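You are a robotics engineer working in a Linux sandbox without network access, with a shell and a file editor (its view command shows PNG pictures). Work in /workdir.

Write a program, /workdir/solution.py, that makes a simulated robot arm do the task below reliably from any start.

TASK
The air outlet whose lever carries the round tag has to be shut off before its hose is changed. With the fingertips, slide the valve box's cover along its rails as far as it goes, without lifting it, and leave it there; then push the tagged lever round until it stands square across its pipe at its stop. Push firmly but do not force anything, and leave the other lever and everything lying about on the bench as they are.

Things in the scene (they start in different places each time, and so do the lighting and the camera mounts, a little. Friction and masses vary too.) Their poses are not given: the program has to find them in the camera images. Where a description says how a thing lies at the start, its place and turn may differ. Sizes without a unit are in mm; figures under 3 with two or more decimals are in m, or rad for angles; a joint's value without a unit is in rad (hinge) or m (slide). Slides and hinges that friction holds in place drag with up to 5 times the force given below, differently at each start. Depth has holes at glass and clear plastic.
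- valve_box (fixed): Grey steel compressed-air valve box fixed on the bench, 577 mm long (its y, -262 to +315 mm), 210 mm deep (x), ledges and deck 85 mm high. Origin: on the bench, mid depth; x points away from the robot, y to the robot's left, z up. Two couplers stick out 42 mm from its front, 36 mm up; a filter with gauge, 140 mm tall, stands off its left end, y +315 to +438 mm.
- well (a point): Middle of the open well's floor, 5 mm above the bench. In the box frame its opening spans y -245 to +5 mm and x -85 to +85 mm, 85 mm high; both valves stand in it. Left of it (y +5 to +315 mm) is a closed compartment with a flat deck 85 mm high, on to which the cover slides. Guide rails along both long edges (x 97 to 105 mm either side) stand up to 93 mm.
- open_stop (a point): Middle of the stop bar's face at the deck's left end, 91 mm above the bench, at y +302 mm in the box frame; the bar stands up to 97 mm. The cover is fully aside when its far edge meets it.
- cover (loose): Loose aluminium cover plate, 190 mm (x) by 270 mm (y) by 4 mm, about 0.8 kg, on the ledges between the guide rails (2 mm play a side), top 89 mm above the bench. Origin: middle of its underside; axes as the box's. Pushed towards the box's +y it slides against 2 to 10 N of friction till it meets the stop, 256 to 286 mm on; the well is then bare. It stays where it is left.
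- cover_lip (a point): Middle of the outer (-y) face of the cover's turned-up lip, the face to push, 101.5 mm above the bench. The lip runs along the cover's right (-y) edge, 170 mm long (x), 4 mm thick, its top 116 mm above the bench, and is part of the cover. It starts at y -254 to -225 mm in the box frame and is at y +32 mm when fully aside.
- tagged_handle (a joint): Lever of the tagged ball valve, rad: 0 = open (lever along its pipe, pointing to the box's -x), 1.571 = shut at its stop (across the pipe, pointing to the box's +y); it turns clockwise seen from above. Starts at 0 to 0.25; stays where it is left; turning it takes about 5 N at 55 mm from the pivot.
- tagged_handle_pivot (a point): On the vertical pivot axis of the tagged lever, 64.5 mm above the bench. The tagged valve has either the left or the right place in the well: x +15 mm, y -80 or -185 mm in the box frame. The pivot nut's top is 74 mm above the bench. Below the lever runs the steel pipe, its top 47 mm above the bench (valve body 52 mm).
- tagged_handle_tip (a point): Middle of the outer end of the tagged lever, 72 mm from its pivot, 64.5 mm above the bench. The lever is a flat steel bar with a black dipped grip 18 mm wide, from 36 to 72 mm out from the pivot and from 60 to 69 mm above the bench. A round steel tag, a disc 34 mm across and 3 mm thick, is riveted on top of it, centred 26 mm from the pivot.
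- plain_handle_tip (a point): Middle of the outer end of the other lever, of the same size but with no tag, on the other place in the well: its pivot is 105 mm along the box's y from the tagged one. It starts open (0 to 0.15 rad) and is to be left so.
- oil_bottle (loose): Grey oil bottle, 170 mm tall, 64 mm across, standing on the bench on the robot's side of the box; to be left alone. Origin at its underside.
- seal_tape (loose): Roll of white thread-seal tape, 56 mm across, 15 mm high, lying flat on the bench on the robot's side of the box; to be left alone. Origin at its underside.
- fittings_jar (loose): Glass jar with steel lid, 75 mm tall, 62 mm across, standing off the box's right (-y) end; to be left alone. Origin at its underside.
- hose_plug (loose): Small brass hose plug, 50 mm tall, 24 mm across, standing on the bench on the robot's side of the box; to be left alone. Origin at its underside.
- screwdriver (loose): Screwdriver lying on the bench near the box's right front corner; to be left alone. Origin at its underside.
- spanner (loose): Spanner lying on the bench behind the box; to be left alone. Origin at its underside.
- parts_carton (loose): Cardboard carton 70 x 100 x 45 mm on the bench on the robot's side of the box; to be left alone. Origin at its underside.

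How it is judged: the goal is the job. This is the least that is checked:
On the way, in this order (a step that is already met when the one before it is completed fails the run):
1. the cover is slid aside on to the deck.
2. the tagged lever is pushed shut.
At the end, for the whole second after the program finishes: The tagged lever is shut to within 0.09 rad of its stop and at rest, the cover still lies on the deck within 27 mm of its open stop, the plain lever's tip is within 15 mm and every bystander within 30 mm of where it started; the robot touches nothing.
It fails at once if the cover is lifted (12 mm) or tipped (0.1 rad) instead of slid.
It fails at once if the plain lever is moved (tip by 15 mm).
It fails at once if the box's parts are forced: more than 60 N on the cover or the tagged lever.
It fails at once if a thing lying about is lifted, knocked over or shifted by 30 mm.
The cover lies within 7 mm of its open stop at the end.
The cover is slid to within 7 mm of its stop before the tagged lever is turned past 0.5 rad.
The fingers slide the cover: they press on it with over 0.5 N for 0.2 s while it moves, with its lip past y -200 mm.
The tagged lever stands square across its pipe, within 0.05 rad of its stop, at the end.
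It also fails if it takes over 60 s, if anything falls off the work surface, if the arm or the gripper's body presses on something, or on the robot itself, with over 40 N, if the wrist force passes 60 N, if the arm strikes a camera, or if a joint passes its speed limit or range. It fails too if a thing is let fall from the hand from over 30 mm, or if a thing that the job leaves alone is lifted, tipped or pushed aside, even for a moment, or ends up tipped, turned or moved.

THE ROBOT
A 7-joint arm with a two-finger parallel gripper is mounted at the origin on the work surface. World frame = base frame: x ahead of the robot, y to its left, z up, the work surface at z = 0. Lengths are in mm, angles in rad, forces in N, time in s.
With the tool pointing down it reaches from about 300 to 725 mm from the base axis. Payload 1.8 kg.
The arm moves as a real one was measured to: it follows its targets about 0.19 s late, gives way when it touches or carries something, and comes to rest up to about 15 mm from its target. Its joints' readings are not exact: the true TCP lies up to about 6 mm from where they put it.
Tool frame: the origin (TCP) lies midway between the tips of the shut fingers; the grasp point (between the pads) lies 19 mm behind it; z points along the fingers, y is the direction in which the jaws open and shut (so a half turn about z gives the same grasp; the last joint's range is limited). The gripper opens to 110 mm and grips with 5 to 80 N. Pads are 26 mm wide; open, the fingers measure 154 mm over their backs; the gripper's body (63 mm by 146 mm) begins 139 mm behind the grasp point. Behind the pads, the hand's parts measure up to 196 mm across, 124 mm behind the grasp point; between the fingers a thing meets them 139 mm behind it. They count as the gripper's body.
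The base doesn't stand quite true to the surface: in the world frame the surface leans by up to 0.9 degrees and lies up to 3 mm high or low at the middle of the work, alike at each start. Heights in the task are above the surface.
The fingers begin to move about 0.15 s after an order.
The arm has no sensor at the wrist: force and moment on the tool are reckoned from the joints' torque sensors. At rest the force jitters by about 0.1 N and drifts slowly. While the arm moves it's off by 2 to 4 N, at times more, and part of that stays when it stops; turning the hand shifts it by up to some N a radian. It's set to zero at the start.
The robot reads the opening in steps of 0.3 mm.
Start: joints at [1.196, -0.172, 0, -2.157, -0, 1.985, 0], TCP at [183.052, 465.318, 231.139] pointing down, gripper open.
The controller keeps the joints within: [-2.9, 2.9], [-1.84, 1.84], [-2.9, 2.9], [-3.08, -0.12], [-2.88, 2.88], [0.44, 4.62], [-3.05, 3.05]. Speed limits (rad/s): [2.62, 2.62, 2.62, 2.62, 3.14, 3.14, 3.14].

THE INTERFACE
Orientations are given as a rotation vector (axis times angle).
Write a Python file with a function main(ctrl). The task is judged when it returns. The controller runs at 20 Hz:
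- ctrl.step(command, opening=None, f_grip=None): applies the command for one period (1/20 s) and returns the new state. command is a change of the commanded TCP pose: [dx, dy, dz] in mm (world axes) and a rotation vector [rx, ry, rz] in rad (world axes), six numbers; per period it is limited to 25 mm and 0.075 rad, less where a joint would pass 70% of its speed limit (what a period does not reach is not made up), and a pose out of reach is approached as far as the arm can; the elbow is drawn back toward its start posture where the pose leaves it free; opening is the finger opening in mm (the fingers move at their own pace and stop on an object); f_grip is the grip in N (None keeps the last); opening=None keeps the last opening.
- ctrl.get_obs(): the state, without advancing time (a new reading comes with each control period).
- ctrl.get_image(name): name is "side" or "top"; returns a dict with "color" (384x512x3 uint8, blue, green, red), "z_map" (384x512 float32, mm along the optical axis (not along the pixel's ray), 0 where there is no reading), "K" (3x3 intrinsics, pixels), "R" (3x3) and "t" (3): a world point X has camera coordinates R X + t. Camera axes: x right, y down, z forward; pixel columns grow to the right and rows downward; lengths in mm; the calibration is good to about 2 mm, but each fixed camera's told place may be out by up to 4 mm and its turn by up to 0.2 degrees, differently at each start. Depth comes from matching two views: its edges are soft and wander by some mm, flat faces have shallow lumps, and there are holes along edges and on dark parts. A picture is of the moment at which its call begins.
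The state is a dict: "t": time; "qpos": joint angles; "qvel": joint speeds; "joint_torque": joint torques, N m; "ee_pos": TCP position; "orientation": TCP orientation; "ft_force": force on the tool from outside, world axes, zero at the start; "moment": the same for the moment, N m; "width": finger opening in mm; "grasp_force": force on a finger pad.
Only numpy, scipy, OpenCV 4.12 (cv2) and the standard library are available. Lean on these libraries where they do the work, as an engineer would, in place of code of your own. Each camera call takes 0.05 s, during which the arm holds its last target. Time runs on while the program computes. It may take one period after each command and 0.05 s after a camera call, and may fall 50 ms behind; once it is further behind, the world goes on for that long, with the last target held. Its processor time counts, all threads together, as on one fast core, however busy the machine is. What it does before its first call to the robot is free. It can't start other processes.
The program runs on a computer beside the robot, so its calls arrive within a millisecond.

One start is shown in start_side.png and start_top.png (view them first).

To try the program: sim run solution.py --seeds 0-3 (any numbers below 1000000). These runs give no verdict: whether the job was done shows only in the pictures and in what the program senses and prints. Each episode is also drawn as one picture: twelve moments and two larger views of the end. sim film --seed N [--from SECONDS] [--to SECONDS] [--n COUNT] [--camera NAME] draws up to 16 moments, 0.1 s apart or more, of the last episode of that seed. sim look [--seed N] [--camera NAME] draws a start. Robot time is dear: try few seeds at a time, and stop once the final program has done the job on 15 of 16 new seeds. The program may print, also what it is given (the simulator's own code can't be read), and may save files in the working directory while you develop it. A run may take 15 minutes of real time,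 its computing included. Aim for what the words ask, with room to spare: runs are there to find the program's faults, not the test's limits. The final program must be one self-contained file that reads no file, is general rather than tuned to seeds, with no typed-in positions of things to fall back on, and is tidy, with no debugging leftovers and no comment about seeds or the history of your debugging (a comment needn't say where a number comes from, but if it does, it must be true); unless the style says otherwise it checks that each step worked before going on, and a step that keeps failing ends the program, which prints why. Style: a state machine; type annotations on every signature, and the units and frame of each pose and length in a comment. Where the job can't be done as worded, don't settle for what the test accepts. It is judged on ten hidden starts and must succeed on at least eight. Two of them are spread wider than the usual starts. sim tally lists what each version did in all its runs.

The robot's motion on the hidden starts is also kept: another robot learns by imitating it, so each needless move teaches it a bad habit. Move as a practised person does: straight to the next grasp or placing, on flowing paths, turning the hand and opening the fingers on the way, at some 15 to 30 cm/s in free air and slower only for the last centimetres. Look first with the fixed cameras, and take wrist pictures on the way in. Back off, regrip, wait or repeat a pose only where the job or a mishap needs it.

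View /workdir/start_side.png

View /workdir/start_top.png

```bash
cd /workdir; ls -la; sim --help; sim run --help; sim film --help; sim look --help; nproc; python3 -V
```

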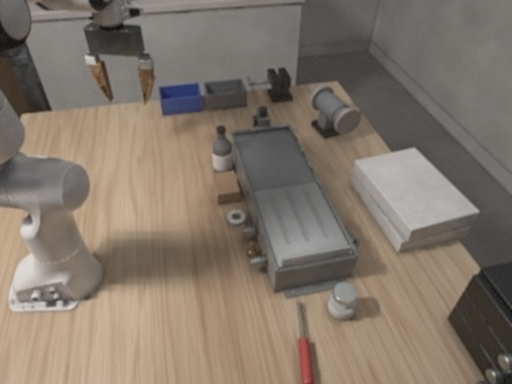

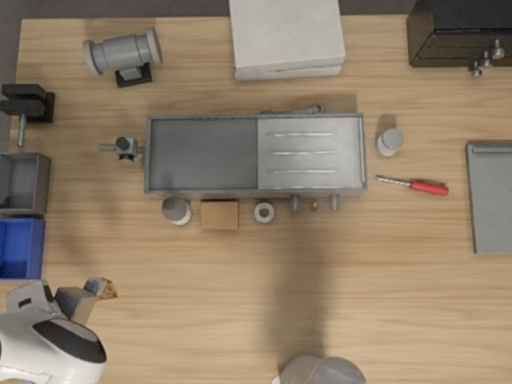

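```text
total 480
drwxr-xr-x  3 agent agent   4096 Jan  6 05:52 .
drwxr-xr-x 23 root  root    4096 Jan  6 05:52 ..
drwxr-xr-x  2 agent agent   4096 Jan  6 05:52 pics
-rw-r--r--  1 agent agent 238569 Jan  1  1970 start_side.png
-rw-r--r--  1 agent agent 235122 Jan  1  1970 start_top.png
usage: sim [-h] {run,look,film,tally} ...

positional arguments:
  {run,look,film,tally}

options:
  -h, --help            show this help message and exit
usage: sim run [-h] [--seeds SEEDS] [--film] program

positional arguments:
  program

options:
  -h, --help     show this help message and exit
  --seeds SEEDS
  --film
usage: sim film [-h] [--seed SEED] [--from START] [--to STOP] [--n N]
                [--camera CAMERA]

options:
  -h, --help       show this help message and exit
  --seed SEED
  --from START
  --to STOP
  --n N
  --camera CAMERA
usage: sim look [-h] [--seed SEED] [--camera CAMERA]

options:
  -h, --help       show this help message and exit
  --seed SEED
  --camera CAMERA
4
Python 3.13.15
```

```bash
cd /workdir; mkdir -p dev data; cat > dev/grab.py <<'E'
import numpy as np, pickle, glob
def main(ctrl):
    o=ctrl.get_obs(); print(o)
    d={n:ctrl.get_image(n) for n in ("top","side")}
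    d['top2']=ctrl.get_image('top')
    d['obs']=o
    n=len(glob.glob('/workdir/data/s*.pkl'))
    pickle.dump(d,open(f'/workdir/data/s{n}.pkl','wb'))
    for k in ('top','side'): print(d[k]['K'],d[k]['R'],d[k]['t'], -d[k]['R'].T@d[k]['t'])
E
sim run dev/grab.py --seeds 0-3; ls data pics
```

```text
seed 0: ran (1.45 s)
  peaks (forces smoothed over 0.04 s; joint_speed as a share of its limit): {'wrist_N': 0.06, 'joint_speed': 0.0}
  printed:
    {'t': 0.0, 'qpos': array([ 1.19598064e+00, -1.72932049e-01, -9.97816476e-04, -2.15615536e+00,
           -1.95434280e-07,  1.98555615e+00,  1.69031629e-05]), 'qvel': array([-0.00079513, -0.00067442, -0.00063567, -0.00070143,  0.00027917,
            0.0011251 ,  0.00015644]), 'joint_torque': array([ -0.2700815 , -26.49293748,  -0.3940491 ,  24.92261773,
             0.72278833,   2.57961519,  -0.03485904]), 'ee_pos': array([183.70378052, 465.65128294, 232.05096524]), 'orientation': array([-2.59610864, -1.76654504, -0.00287651]), 'ft_force': array([0., 0., 0.]), 'moment': array([-0.00156379, -0.00101152, -0.00235219]), 'grasp_force': 0.0, 'width': 110.376}
    [[445.30719889   0.         255.48943662]
     [  0.         445.30719889 193.35143132]
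     [  0.           0.           1.        ]] [[-5.85333467e-03 -9.99982853e-01 -1.80083722e-04]
     [-9.83098236e-01  5.78745527e-03 -1.82987333e-01]
     [ 1.82985237e-01 -8.94046110e-04 -9.83115254e-01]] [ 111.23914855  516.15932385 1136.08934311] [ 300.19886263  109.26570837 1211.377414  ]
    [[409.60045037   0.         256.54031533]
     [  0.         409.60045037 184.99557298]
     [  0.           0.           1.        ]] [[ 0.97064077 -0.24045898 -0.005998  ]
     [-0.16837231 -0.66142373 -0.73086895]
     [ 0.17177678  0.7104211  -0.68249147]] [-470.41002195  223.66482845 1033.03600052] [ 316.80651246 -699.06765441  865.68641599]
seed 1: ran (1.45 s)
  peaks (forces smoothed over 0.04 s; joint_speed as a share of its limit): {'wrist_N': 0.06, 'joint_speed': 0.0}
  printed:
    {'t': 0.0, 'qpos': array([ 1.19599150e+00, -1.72922099e-01, -1.01295799e-03, -2.15616616e+00,
            2.87162811e-06,  1.98558487e+00, -4.55714344e-06]), 'qvel': array([-6.80179576e-04, -3.82476745e-04,  8.64114298e-04, -2.13775033e-05,
            3.77843399e-04,  5.28402768e-04,  3.81656500e-04]), 'joint_torque': array([ -0.26488202, -26.45424843,  -0.37544986,  24.96867273,
             0.75725205,   2.5944745 ,  -0.03546481]), 'ee_pos': array([183.70622662, 465.65503   , 232.0434146 ]), 'orientation': array([-2.59608698, -1.766561  , -0.00288209]), 'ft_force': array([0., 0., 0.]), 'moment': array([ 0.00232116, -0.00531071,  0.00157123]), 'grasp_force': 0.0, 'width': 110.376}
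    [[445.30719889   0.         255.48943662]
     [  0.         445.30719889 193.35143132]
     [  0.           0.           1.        ]] [[-4.18875547e-02 -9.99086962e-01 -8.40689948e-03]
     [-9.80920129e-01  4.27217966e-02 -1.89659034e-01]
     [ 1.89845026e-01  3.02143779e-04 -9.81814023e-01]] [ 140.90956279  508.29785462 1158.384783  ] [ 284.58836515  118.71551064 1234.90631602]
    [[409.60045037   0.         256.54031533]
     [  0.         409.60045037 184.99557298]
     [  0.           0.           1.        ]] [[ 0.9643456  -0.26259963 -0.03284814]
     [-0.20456105 -0.6608881  -0.72206765]
     [ 0.16790575  0.70304221 -0.69104219]] [-455.62764662  248.60675754 1036.74797105] [ 316.16182879 -684.22398742  880.98096505]
seed 2: ran (1.45 s)
  peaks (forces smoothed over 0.04 s; joint_speed as a share of its limit): {'wrist_N': 0.06, 'joint_speed': 0.0}
  printed:
    {'t': 0.0, 'qpos': array([ 1.19600611e+00, -1.72921727e-01, -1.00597499e-03, -2.15615637e+00,
           -8.94088679e-06,  1.98559358e+00,  2.67861751e-06]), 'qvel': array([ 4.80999541e-04, -6.88325018e-05,  4.86462794e-04, -1.27452313e-03,
            2.80801935e-04,  1.27298432e-04,  1.38660698e-04]), 'joint_torque': array([ -0.27077946, -26.48976059,  -0.43327372,  24.92219572,
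             0.73338761,   2.58224096,  -0.07670737]), 'ee_pos': array([183.702077  , 465.66437633, 232.04864191]), 'orientation': array([-2.59606992, -1.76658548, -0.00291621]), 'ft_force': array([0., 0., 0.]), 'moment': array([ 0.00058458,  0.00304978, -0.00166102]), 'grasp_force': 0.0, 'width': 110.376}
    [[445.30719889   0.         255.48943662]
     [  0.         445.30719889 193.35143132]
     [  0.           0.           1.        ]] [[ 0.01260058 -0.99957424  0.02631651]
     [-0.98271347 -0.01724098 -0.18432844]
     [ 0.18470369 -0.02353894 -0.98251232]] [  99.75397237  519.89286143 1166.65698384] [ 294.16291534  136.13683673 1239.46073001]
    [[409.60045037   0.         256.54031533]
     [  0.         409.60045037 184.99557298]
     [  0.           0.           1.        ]] [[ 0.96472675 -0.2632137  -0.00456493]
     [-0.18942842 -0.68203975 -0.7063559 ]
     [ 0.18280909  0.68230516 -0.70784215]] [-477.41664404  231.59180187 1047.50701063] [ 312.95288116 -682.4272271   902.87647323]
seed 3: ran (1.45 s)
  peaks (forces smoothed over 0.04 s; joint_speed as a share of its limit): {'wrist_N': 0.06, 'joint_speed': 0.0}
  printed:
    {'t': 0.0, 'qpos': array([ 1.19599558e+00, -1.72923681e-01, -1.01681923e-03, -2.15615760e+00,
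            1.74844428e-05,  1.98557915e+00,  6.10224268e-06]), 'qvel': array([ 7.06663843e-05,  8.63136133e-05, -1.39764090e-04, -1.09149439e-03,
           -1.00047799e-04, -5.46596753e-04,  3.61472612e-05]), 'joint_torque': array([ -0.23149998, -26.47323903,  -0.41307459,  24.88686284,
             0.73238177,   2.60469706,  -0.02739024]), 'ee_pos': array([183.70285094, 465.65831732, 232.04775404]), 'orientation': array([-2.59608968, -1.76653196, -0.0028754 ]), 'ft_force': array([0., 0., 0.]), 'moment': array([-0.00154483, -0.0021476 , -0.00328405]), 'grasp_force': 0.0, 'width': 110.376}
    [[445.30719889   0.         255.48943662]
     [  0.         445.30719889 193.35143132]
     [  0.           0.           1.        ]] [[ 0.02290989 -0.99968896 -0.00985512]
     [-0.98742504 -0.02108431 -0.15667558]
     [ 0.15641906  0.01332061 -0.98760095]] [ 125.11550968  501.13385218 1173.14462963] [ 308.46355056  120.01564945 1238.34721806]
    [[409.60045037   0.         256.54031533]
     [  0.         409.60045037 184.99557298]
     [  0.           0.           1.        ]] [[ 0.96717078 -0.25407558 -0.00512746]
     [-0.17846461 -0.66470737 -0.72547536]
     [ 0.18091731  0.70257363 -0.68822904]] [-454.26911724  230.88704955 1017.9488061 ] [ 296.39641875 -677.13035829  865.75555048]
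4 run
data:
s0.pkl
s1.pkl
s2.pkl
s3.pkl

pics:
```

```bash
cd /workdir; cat > dev/view.py <<'E'
import numpy as np, pickle, cv2, sys
def cloud(im):
    z=im['z_map'];K=im['K'];v,u=np.indices(z.shape)
    P=np.stack([(u-K[0,2])/K[0,0]*z,(v-K[1,2])/K[1,1]*z,z],-1)
    return (P-im['t'])@im['R']
rows=[]
for i in range(4):
    d=pickle.load(open(f'data/s{i}.pkl','rb'))
    im=d['top'];W=cloud(im)
    h=cv2.applyColorMap(np.clip((W[...,2]+10)*255/140,0,255).astype(np.uint8),cv2.COLORMAP_TURBO);h[im['z_map']==0]=0
    rows.append(np.hstack([cv2.resize(a[70:270,80:440],None,fx=2,fy=2,interpolation=cv2.INTER_CUBIC) for a in (im['color'],h)]))
cv2.imwrite('pics/a.png',np.vstack(rows))
rows=[]
for i in range(2):
    d=pickle.load(open(f'data/s{i}.pkl','rb'))
    im=d['side'];W=cloud(im)
    h=cv2.applyColorMap(np.clip((W[...,2]+10)*255/140,0,255).astype(np.uint8),cv2.COLORMAP_TURBO);h[im['z_map']==0]=0
    rows.append(np.hstack([cv2.resize(a[90:340,170:420],None,fx=3,fy=3,interpolation=cv2.INTER_CUBIC) for a in (im['color'],h)]))
cv2.imwrite('pics/b.png',np.vstack(rows))
E
python3 dev/view.py; sim look --seed 1 --camera side; sim look --seed 1 --camera x
```

View /workdir/pics/a.png

View /workdir/pics/b.png

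```text
picture: /workdir/pics/look_1.png
refused: cameras: side, top
```

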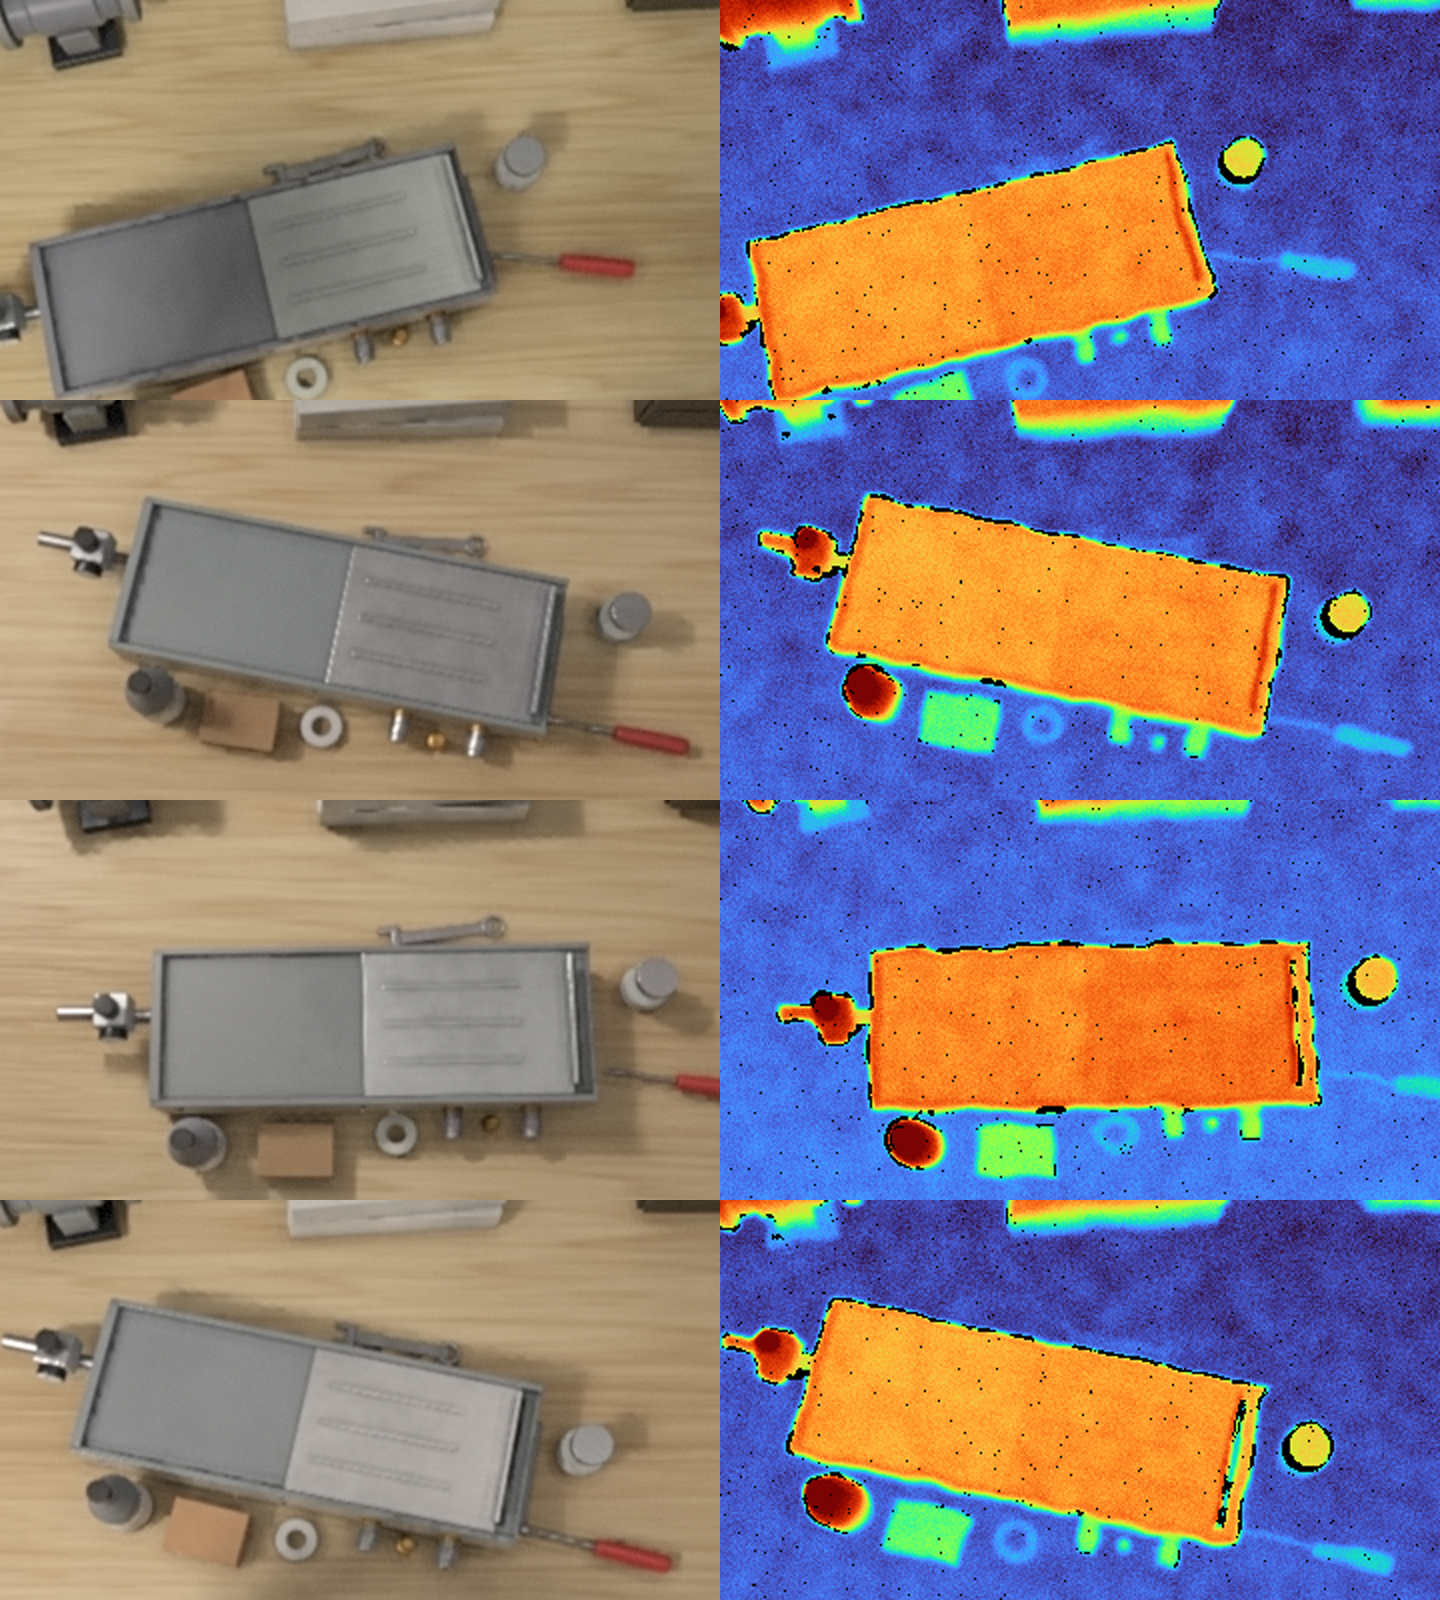

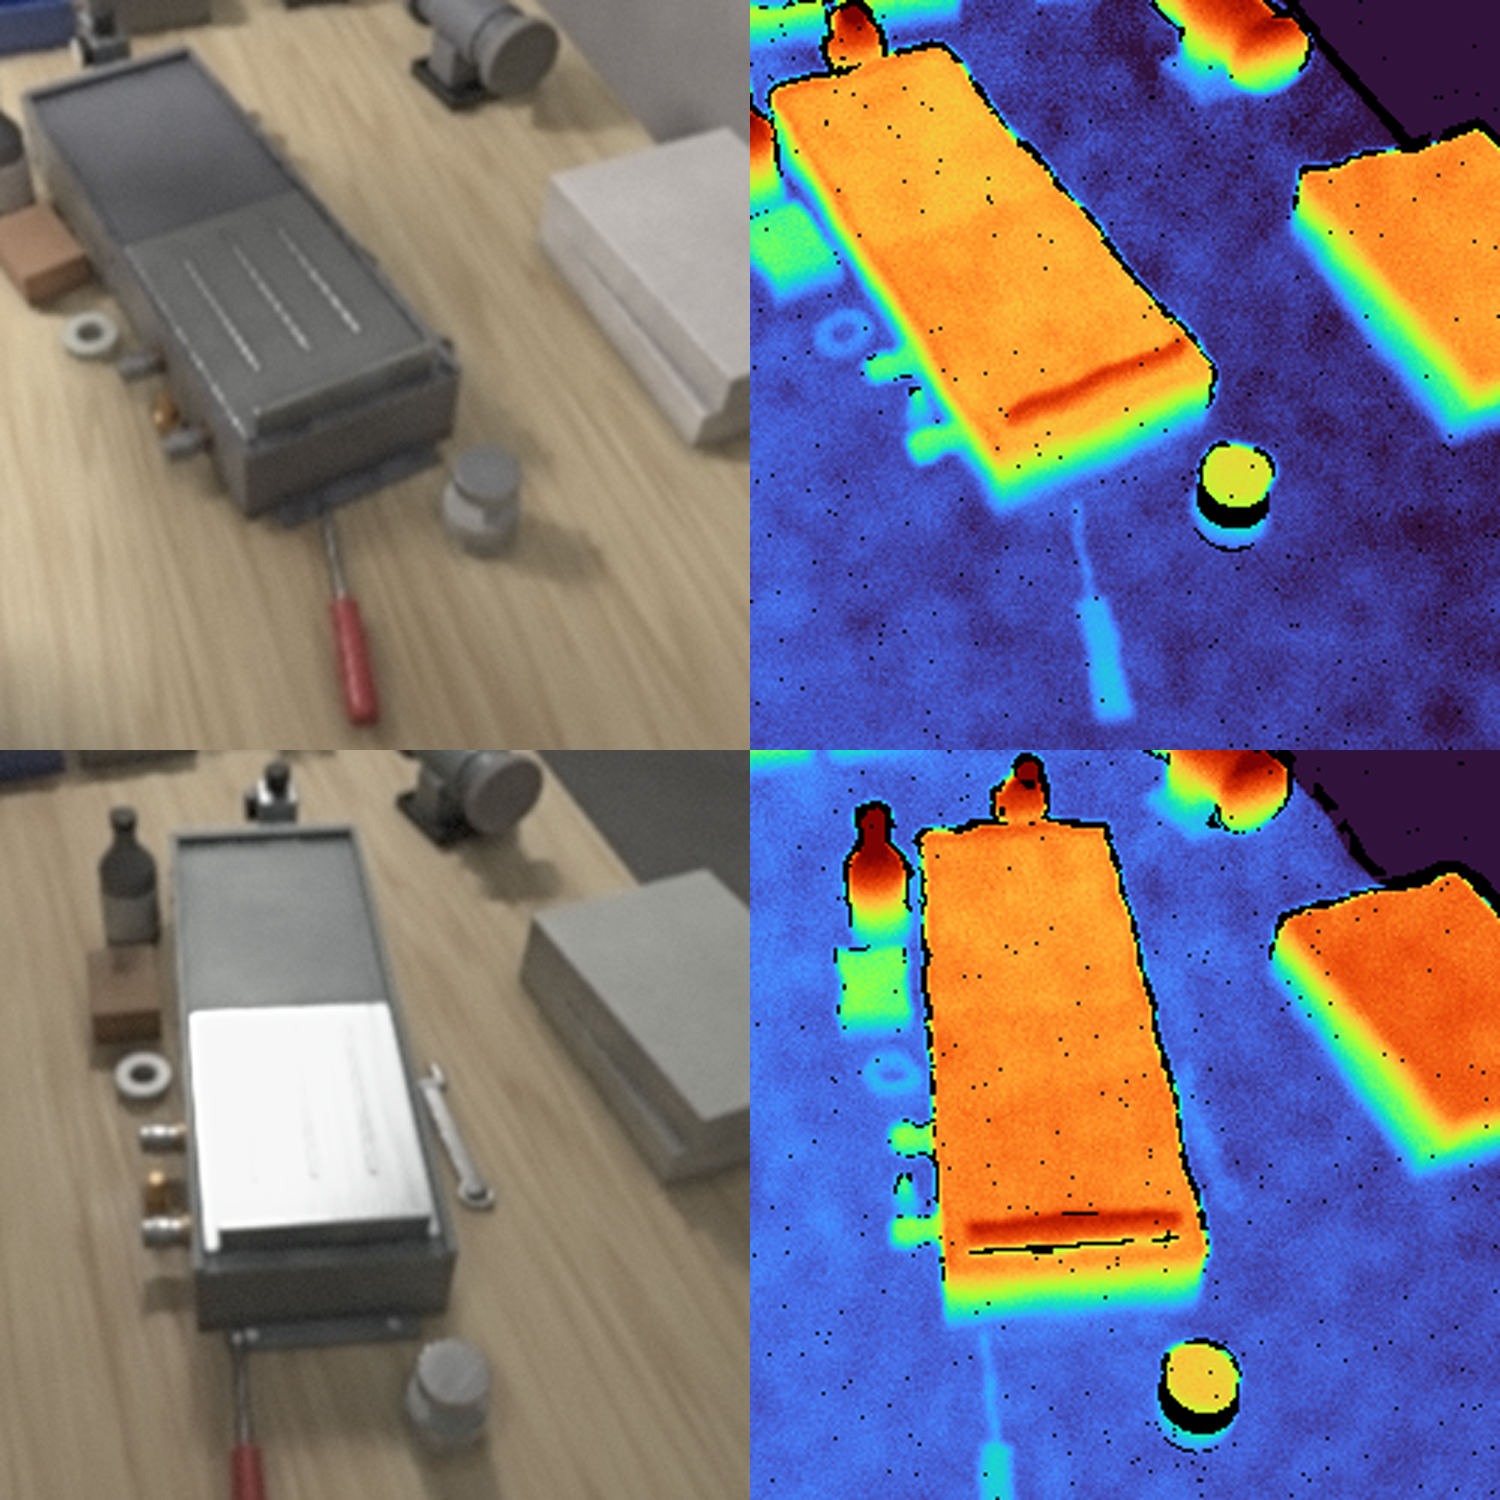

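```bash
cd /workdir; cat > dev/probe.py <<'E'
import numpy as np, pickle
from scipy.spatial.transform import Rotation as Ro
def main(ctrl):
    o=ctrl.get_obs(); S={'p':o['ee_pos'].copy(),'R':Ro.from_rotvec(o['orientation'])}
    log=[];ims=[]
    def go(p,yaw,T,hold=16):
        R1=Ro.from_euler('z',yaw)*Ro.from_euler('x',np.pi); p0=S['p'].copy();R0=S['R'];rv=(R1*R0.inv()).as_rotvec()
        n=int(T*20)
        for i in range(1,n+hold+1):
            s=min(i/n,1);s=s**3*(10-15*s+6*s*s)
            q=p0+(np.array(p)-p0)*s;R=Ro.from_rotvec(rv*s)*R0
            o=ctrl.step(np.r_[q-S['p'],(R*S['R'].inv()).as_rotvec()],opening=0,f_grip=40);S['p']=q;S['R']=R
            log.append((o,q,R.as_rotvec()))
        print(o['t'],(o['ee_pos']-q).round(1),(Ro.from_rotvec(o['orientation'])*R.inv()).as_rotvec().round(3),o['ft_force'].round(1),o['width'],o['qpos'].round(2))
        ims.append((o,ctrl.get_image('side'),ctrl.get_image('top')))
    go([450,100,240],0,2)
    go([450,-150,200],0,1.5)
    go([400,-330,420],0,2)
    go([400,-330,420],-np.pi/2,2)
    go([450,-150,200],-np.pi/2,2)
    pickle.dump((log,ims),open('/workdir/data/probe.pkl','wb'))
E
sim run dev/probe.py --seeds 0
cat > dev/v2.py <<'E'
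import pickle,cv2,numpy as np
log,ims=pickle.load(open('data/probe.pkl','rb'))
out=[]
for o,s,t in ims[1:]:
    p=s['K']@(s['R']@o['ee_pos']+s['t']);u,v=p[:2]/p[2]
    c=cv2.getRectSubPix(s['color'],(130,170),(u,v-55));c=cv2.resize(c,None,fx=4,fy=4,interpolation=cv2.INTER_CUBIC);cv2.circle(c,(260,340+220),3,(0,0,255),-1);out.append(c)
cv2.imwrite('pics/a.png',np.vstack([np.hstack(out[:2]),np.hstack(out[2:])]))
for o,q,r in log[:60:2]: print(round(o['t'],2),q.round(1),(o['ee_pos']-q).round(1),o['ft_force'].round(1),o['width'])
E
python3 dev/v2.py
```

View /workdir/pics/a.png

```text
seed 0: ran (15.3 s)
  peaks (forces smoothed over 0.04 s; joint_speed as a share of its limit): {'wrist_N': 1.36, 'joint_speed': 0.46}
  printed:
    2.8 [ 0.5 -4.3 -0.8] [-0.007 -0.015  0.013] [ 5.3 -4.8 -2.3] 0.584 [ 0.49 -0.32 -0.25 -2.28 -0.1   1.98  0.28]
    5.2 [-6.5 -0.9  0.8] [-0.012  0.008 -0.004] [ 4.3 -6.  -1. ] 0.584 [ 0.02 -0.25 -0.32 -2.31 -0.1   2.06 -0.24]
    8.1 [ 1.  -4.3 -2.4] [-0.027 -0.008 -0.007] [ 7.4 -4.9 -1.3] 0.584 [-0.42 -0.11 -0.24 -1.61 -0.04  1.53 -0.66]
    11.0 [-1.1 -6.1 -2.6] [-0.027 -0.004  0.019] [  0.2 -14.1   0.1] 0.584 [-0.62 -0.11 -0.07 -1.61 -0.03  1.52  0.87]
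    13.9 [-1.6 -4.4  0. ] [-0.002  0.019  0.018] [ -1.  -14.6   0. ] 0.584 [-0.45 -0.21  0.11 -2.27  0.02  2.05  1.21]
seed 0 drawn, picture: /workdir/pics/film_5_0.png
1 run
0.05 [183.7 465.6 232.1] [-0.   0.1 -0. ] [ 0.  -0.   0.1] 110.376
0.15 [184.7 464.3 232.1] [-1.   1.4 -0. ] [-0.  0.  0.] 110.376
0.25 [188.  459.8 232.2] [-4.   5.8 -0.1] [-0.4 -0.2 -0.2] 84.68
0.35 [194.5 450.8 232.4] [-8.9 14.1 -0.3] [-1.4 -0.9  0.3] 44.384
0.45 [204.7 436.8 232.7] [-14.5  25.6  -0.8] [-1.5 -0.1 -0.5] 8.468
0.55 [218.8 417.5 233.1] [-20.4  37.9  -1.8] [-1.4  1.  -0.9] 1.168
0.65 [236.3 393.4 233.6] [-26.1  49.6  -2.8] [-0.2  1.7  0.5] 0.584
0.75 [257.  365.  234.2] [-30.5  59.6  -3.3] [ 0.   2.  -1.1] 0.584
0.85 [280.  333.5 234.9] [-32.6  67.1  -3.2] [1.7 0.5 0. ] 0.584
0.95 [304.4 299.9 235.7] [-33.   71.7  -2.8] [ 1.3 -0.1 -0.4] 0.584
1.05 [329.3 265.7 236.4] [-32.6  72.7  -2.4] [ 2.5 -0.2 -1.4] 0.584
1.15 [353.7 232.2 237.1] [-31.5  70.4  -1.9] [ 3.6 -1.7 -1. ] 0.584
1.25 [376.7 200.6 237.8] [-29.8  65.6  -1.4] [ 3.7 -3.3  0.6] 0.584
1.35 [397.4 172.3 238.4] [-27.2  58.9  -0.9] [ 4.4 -3.8 -0.2] 0.584
1.45 [415.  148.1 239. ] [-25.7  49.8  -1.9] [ 5.8 -4.  -0.9] 0.584
1.55 [429.  128.9 239.4] [-25.   39.5  -2.6] [ 4.8 -4.5 -1.3] 0.584
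1.65 [439.2 114.8 239.7] [-22.4  29.6  -1.8] [ 7.5 -4.3 -2.1] 0.584
1.75 [445.7 105.9 239.9] [-17.6  20.   -0.5] [ 6.2 -4.7 -2.2] 0.584
1.85 [449.  101.4 240. ] [-11.7  11.2   0.3] [ 6.2 -6.2 -0.5] 0.584
1.95 [450.  100.1 240. ] [-6.1  3.9  0.1] [ 6.7 -4.5 -1.2] 0.584
2.05 [450. 100. 240.] [-2.3 -0.7 -0.6] [ 6.4 -4.6 -1.8] 0.584
2.15 [450. 100. 240.] [-0.5 -2.6 -1.3] [ 5.2 -4.3 -2.8] 0.584
2.25 [450. 100. 240.] [ 0.  -2.9 -1.7] [ 4.7 -4.  -2.4] 0.584
2.35 [450. 100. 240.] [ 0.1 -2.9 -1.6] [ 4.7 -4.1 -2.4] 0.584
2.45 [450. 100. 240.] [ 0.3 -3.3 -1.4] [ 4.5 -3.9 -2.3] 0.584
2.55 [450. 100. 240.] [ 0.4 -3.8 -1.1] [ 4.9 -4.5 -2.3] 0.584
2.65 [450. 100. 240.] [ 0.5 -4.1 -0.9] [ 5.5 -4.6 -2.3] 0.584
2.75 [450. 100. 240.] [ 0.5 -4.3 -0.8] [ 5.1 -4.8 -2.3] 0.584
2.95 [450.   99.9 240. ] [ 0.4 -4.3 -0.8] [ 5.5 -4.7 -2.1] 0.584
3.05 [450.   97.9 239.7] [ 0.4 -2.3 -0.6] [ 5.9 -4.6 -2.3] 0.584
```

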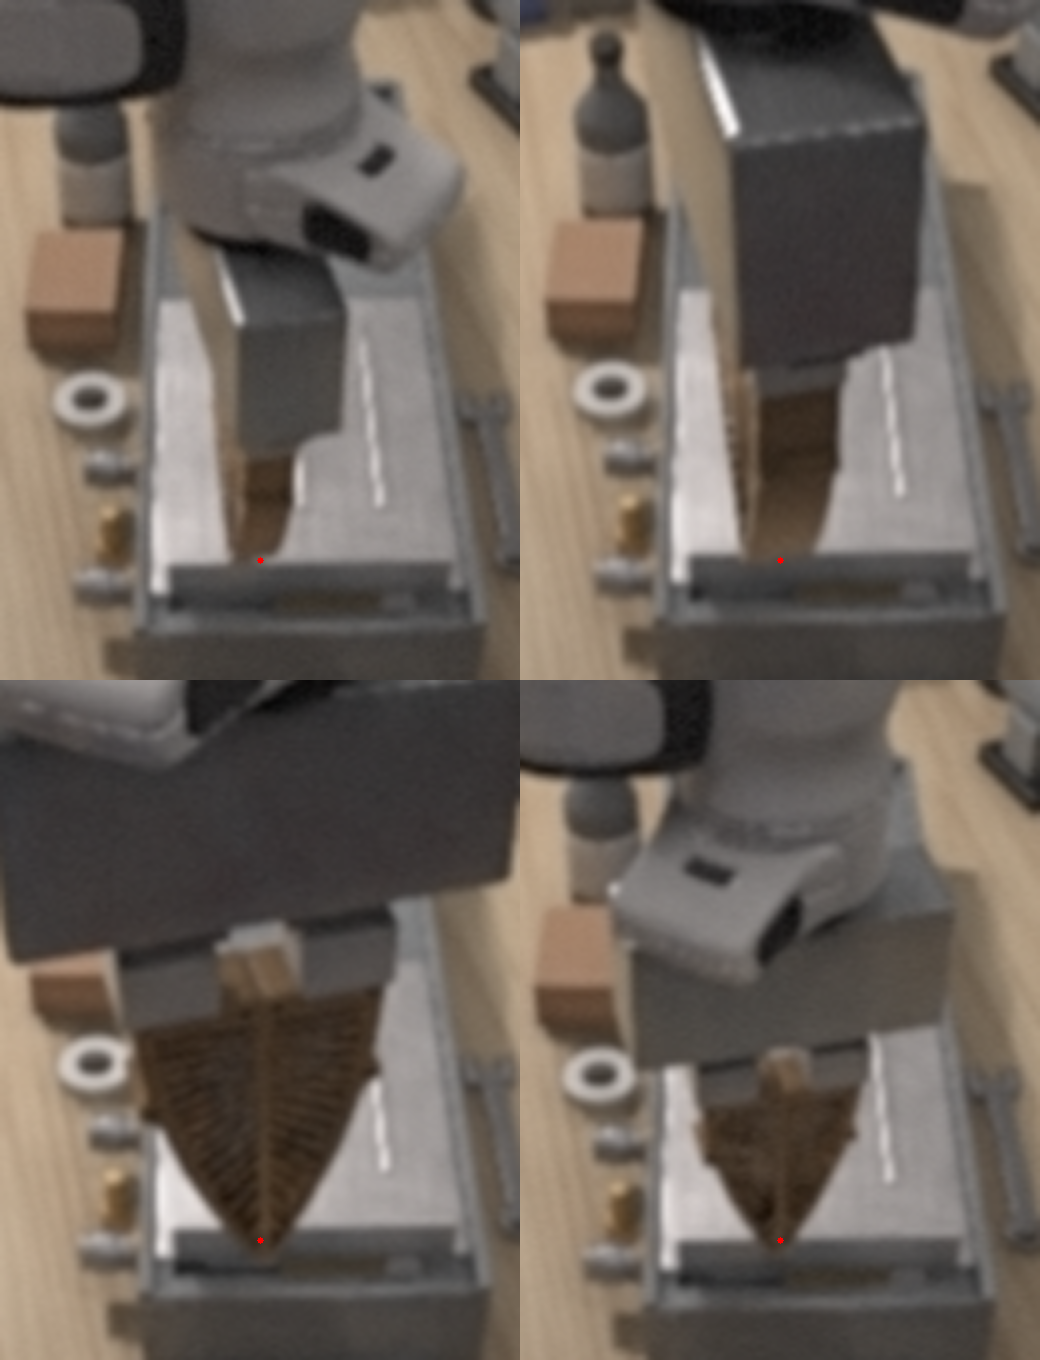

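```bash
cd /workdir; cat > dev/v3.py <<'E'
import pickle,cv2,numpy as np
from scipy.spatial.transform import Rotation as Ro
log,ims=pickle.load(open('data/probe.pkl','rb'))
out=[]
for idx,ax,off in ((3,1,13),(2,0,0)):
    o,s,t=ims[idx];R=Ro.from_rotvec(o['orientation']).as_matrix()
    a,b=np.meshgrid(np.arange(-70,70,.2),np.arange(-160,20,.2))
    P=np.zeros(a.shape+(3,));P[...,ax]=a;P[...,2]=b
    other=1-ax; sgn=-np.sign(R[1,other]);P[...,other]=sgn*off
    W=P@R.T+o['ee_pos'];c=(W@s['R'].T+s['t'])@s['K'].T
    im=cv2.remap(s['color'],(c[...,0]/c[...,2]).astype('f4'),(c[...,1]/c[...,2]).astype('f4'),cv2.INTER_CUBIC)
    im=cv2.convertScaleAbs(im,alpha=1.6)
    im[::50,::3]=(0,255,0);im[::3,::50]=(0,255,0);cv2.circle(im,(350,800),4,(0,0,255),-1)
    out.append(im)
cv2.imwrite('pics/a.png',np.hstack(out))
for o,q,r in log[56::4]: print(round(o['t'],2),q.round(1),(o['ee_pos']-q).round(1),o['ft_force'].round(1),o['moment'].round(2),o['qpos'][6].round(2))
E
python3 dev/v3.py
```

View /workdir/pics/a.png

```text
2.95 [450.   99.9 240. ] [ 0.4 -4.3 -0.8] [ 5.5 -4.7 -2.1] [-0.85 -0.92 -0.32] 0.28
3.15 [450.   91.1 238.6] [0.5 3.9 0.5] [ 5.9 -4.9 -2.6] [-0.91 -0.96 -0.34] 0.28
3.35 [450.   59.2 233.5] [ 2.2 26.8  5.4] [ 4.8 -4.6 -0.6] [-0.8  -0.82 -0.3 ] 0.27
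3.55 [450.    5.9 224.9] [ 4.1 49.8 10.3] [ 4.3 -3.1 -1. ] [-0.56 -0.72 -0.25] 0.2
3.75 [450.  -55.9 215.1] [ 2.2 57.8 11.3] [ 5.  -4.1 -2.5] [-0.8  -0.84 -0.27] 0.09
3.95 [ 450.  -109.2  206.5] [-0.  48.5 11.4] [ 4.3 -6.  -0.7] [-1.02 -0.76 -0.28] -0.03
4.15 [ 450.  -141.1  201.4] [-3.1 29.8  8.4] [ 5.6 -5.2 -0.3] [-0.85 -0.98 -0.34] -0.14
4.35 [ 450.  -149.9  200. ] [-6.3 10.   2. ] [ 4.3 -7.  -3.2] [-1.29 -0.72 -0.3 ] -0.21
4.55 [ 450. -150.  200.] [-6.7  1.2 -0.3] [ 5.3 -6.2 -0.5] [-1.05 -0.93 -0.33] -0.23
4.75 [ 450. -150.  200.] [-5.9  1.   0.2] [ 4.9 -5.7 -0.6] [-0.98 -0.86 -0.3 ] -0.23
4.95 [ 450. -150.  200.] [-6.1  0.   0.7] [ 4.8 -5.3 -1.4] [-0.94 -0.84 -0.28] -0.23
5.15 [ 450. -150.  200.] [-6.5 -0.8  0.8] [ 4.4 -5.8 -1.2] [-0.99 -0.79 -0.27] -0.24
5.45 [ 449.8 -150.7  200.8] [-6.5 -0.4 -0.1] [ 4.5 -5.9 -0.8] [-1.   -0.8  -0.27] -0.24
5.65 [ 448.  -157.3  208.9] [-4.5  5.1 -7.3] [ 4.1 -5.5 -1.2] [-0.95 -0.74 -0.26] -0.25
5.85 [ 443.4 -173.7  229. ] [  3.3  12.6 -20.9] [ 5.8 -3.8 -2. ] [-0.66 -0.98 -0.3 ] -0.26
6.05 [ 436.2 -199.5  260.5] [  9.1  19.2 -35.2] [ 4.9 -4.4 -1.8] [-0.72 -0.82 -0.28] -0.3
6.25 [ 427.3 -231.6  299.7] [ 11.1  24.5 -42.6] [ 5.4 -4.9 -1.9] [-0.83 -0.91 -0.31] -0.36
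6.45 [ 418.1 -264.9  340.5] [  9.8  25.9 -41.8] [ 5.5 -4.9 -0.7] [-0.77 -0.92 -0.3 ] -0.42
6.65 [ 409.9 -294.4  376.5] [  4.2  23.8 -33.8] [ 5.6 -5.3 -0.4] [-0.84 -0.92 -0.34] -0.5
6.85 [ 403.9 -315.8  402.6] [  0.1  17.9 -23.2] [ 5.  -4.9 -1.1] [-0.81 -0.79 -0.32] -0.56
7.05 [ 400.8 -327.1  416.5] [ -1.2   8.9 -12.9] [ 4.5 -6.3 -0.5] [-1.02 -0.72 -0.31] -0.61
7.25 [ 400. -330.  420.] [-1.1 -0.3 -4.8] [ 6.1 -5.3 -1.6] [-0.9  -1.01 -0.36] -0.64
7.45 [ 400. -330.  420.] [ 0.2 -4.5 -2.4] [ 6.3 -6.6 -1.7] [-1.12 -1.02 -0.37] -0.65
7.65 [ 400. -330.  420.] [ 1.3 -4.3 -2.8] [ 7.  -5.4 -1.4] [-0.9  -1.16 -0.39] -0.65
7.85 [ 400. -330.  420.] [ 1.3 -4.2 -2.7] [ 7.1 -5.2 -1.5] [-0.86 -1.19 -0.39] -0.66
8.05 [ 400. -330.  420.] [ 1.  -4.3 -2.5] [ 7.3 -5.  -1.4] [-0.84 -1.21 -0.4 ] -0.66
8.35 [ 400. -330.  420.] [ 0.9 -4.3 -2.4] [ 7.1 -5.3 -1. ] [-0.86 -1.19 -0.4 ] -0.66
8.55 [ 400. -330.  420.] [ 0.7 -4.6 -2.5] [ 7.1 -4.8 -1. ] [-0.79 -1.2  -0.38] -0.66
8.75 [ 400. -330.  420.] [-0.1 -5.5 -2.6] [ 6.5 -5.3 -1.2] [-0.86 -1.08 -0.38] -0.61
8.95 [ 400. -330.  420.] [-0.1 -5.6 -2.5] [ 4.3 -7.8 -0.3] [-1.25 -0.74 -0.36] -0.47
9.15 [ 400. -330.  420.] [-0.  -5.5 -2.5] [ 5.4 -8.  -0.4] [-1.28 -0.91 -0.44] -0.24
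9.35 [ 400. -330.  420.] [-0.1 -5.6 -2.5] [  6.4 -10.   -1. ] [-1.64 -1.07 -0.56] 0.03
9.55 [ 400. -330.  420.] [-0.3 -5.7 -2.5] [  2.9 -12.6  -0.8] [-2.06 -0.51 -0.63] 0.31
9.75 [ 400. -330.  420.] [-0.5 -5.7 -2.5] [  1.9 -14.8  -0.8] [-2.43 -0.34 -0.73] 0.56
9.95 [ 400. -330.  420.] [-0.7 -5.8 -2.5] [  0.5 -15.1   1.1] [-2.52 -0.21 -0.74] 0.74
10.15 [ 400. -330.  420.] [-0.9 -5.8 -2.6] [  0.7 -13.2   0.7] [-2.2  -0.22 -0.63] 0.83
10.35 [ 400. -330.  420.] [-1.  -5.9 -2.6] [  0.1 -14.7   0.1] [-2.44 -0.1  -0.69] 0.86
10.55 [ 400. -330.  420.] [-1.1 -6.  -2.6] [ -0.  -14.1  -0. ] [-2.34 -0.06 -0.67] 0.87
10.75 [ 400. -330.  420.] [-1.1 -6.1 -2.6] [  0.  -14.1   0.1] [-2.35 -0.1  -0.67] 0.87
10.95 [ 400. -330.  420.] [-1.1 -6.  -2.6] [  0.1 -14.1   0.1] [-2.33 -0.09 -0.66] 0.87
11.25 [ 400.2 -329.3  419.2] [-1.3 -6.7 -1.8] [ -0.  -14.2  -0. ] [-2.35 -0.07 -0.67] 0.87
11.45 [ 402.  -322.7  411.1] [ -2.5 -12.6   6.1] [ -0.4 -14.4  -0.3] [-2.38 -0.01 -0.68] 0.87
11.65 [ 406.6 -306.3  391. ] [ -4.7 -22.2  20.7] [ -0.6 -14.8   1.2] [-2.49 -0.02 -0.66] 0.88
11.85 [ 413.8 -280.5  359.5] [ -5.5 -32.8  31.4] [ -0.1 -15.6  -0.7] [-2.6  -0.06 -0.64] 0.91
12.05 [ 422.7 -248.4  320.3] [ -3.3 -40.5  37.6] [ -0.9 -15.   -1. ] [-2.53  0.07 -0.63] 0.96
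12.25 [ 431.9 -215.1  279.5] [ -1.7 -40.   38.5] [ -1.6 -13.1   0.1] [-2.26  0.14 -0.58] 1.02
12.45 [ 440.1 -185.6  243.5] [ -1.4 -33.9  32.8] [ -0.2 -13.8  -1.3] [-2.36 -0.08 -0.6 ] 1.08
12.65 [ 446.1 -164.2  217.4] [ -1.7 -25.   22.2] [  0.1 -13.6  -1.2] [-2.34 -0.12 -0.6 ] 1.14
12.85 [ 449.2 -152.9  203.5] [ -2.3 -15.3  10.7] [  0.  -13.9  -0.5] [-2.41 -0.18 -0.61] 1.18
13.05 [ 450. -150.  200.] [-2.6 -7.9  2.2] [  0.6 -14.8  -0.6] [-2.54 -0.25 -0.64] 1.2
13.25 [ 450. -150.  200.] [-2.3 -5.4 -0.3] [ -0.2 -14.8  -0.3] [-2.53 -0.1  -0.63] 1.21
13.45 [ 450. -150.  200.] [-1.9 -5.1 -0.2] [ -1.1 -14.9   0. ] [-2.54  0.03 -0.64] 1.21
13.65 [ 450. -150.  200.] [-1.8 -4.9 -0.1] [ -1.1 -15.2  -0.3] [-2.61  0.05 -0.66] 1.21
13.85 [ 450. -150.  200.] [-1.6 -4.5  0. ] [ -0.8 -15.   -0.1] [-2.56 -0.01 -0.64] 1.21
```

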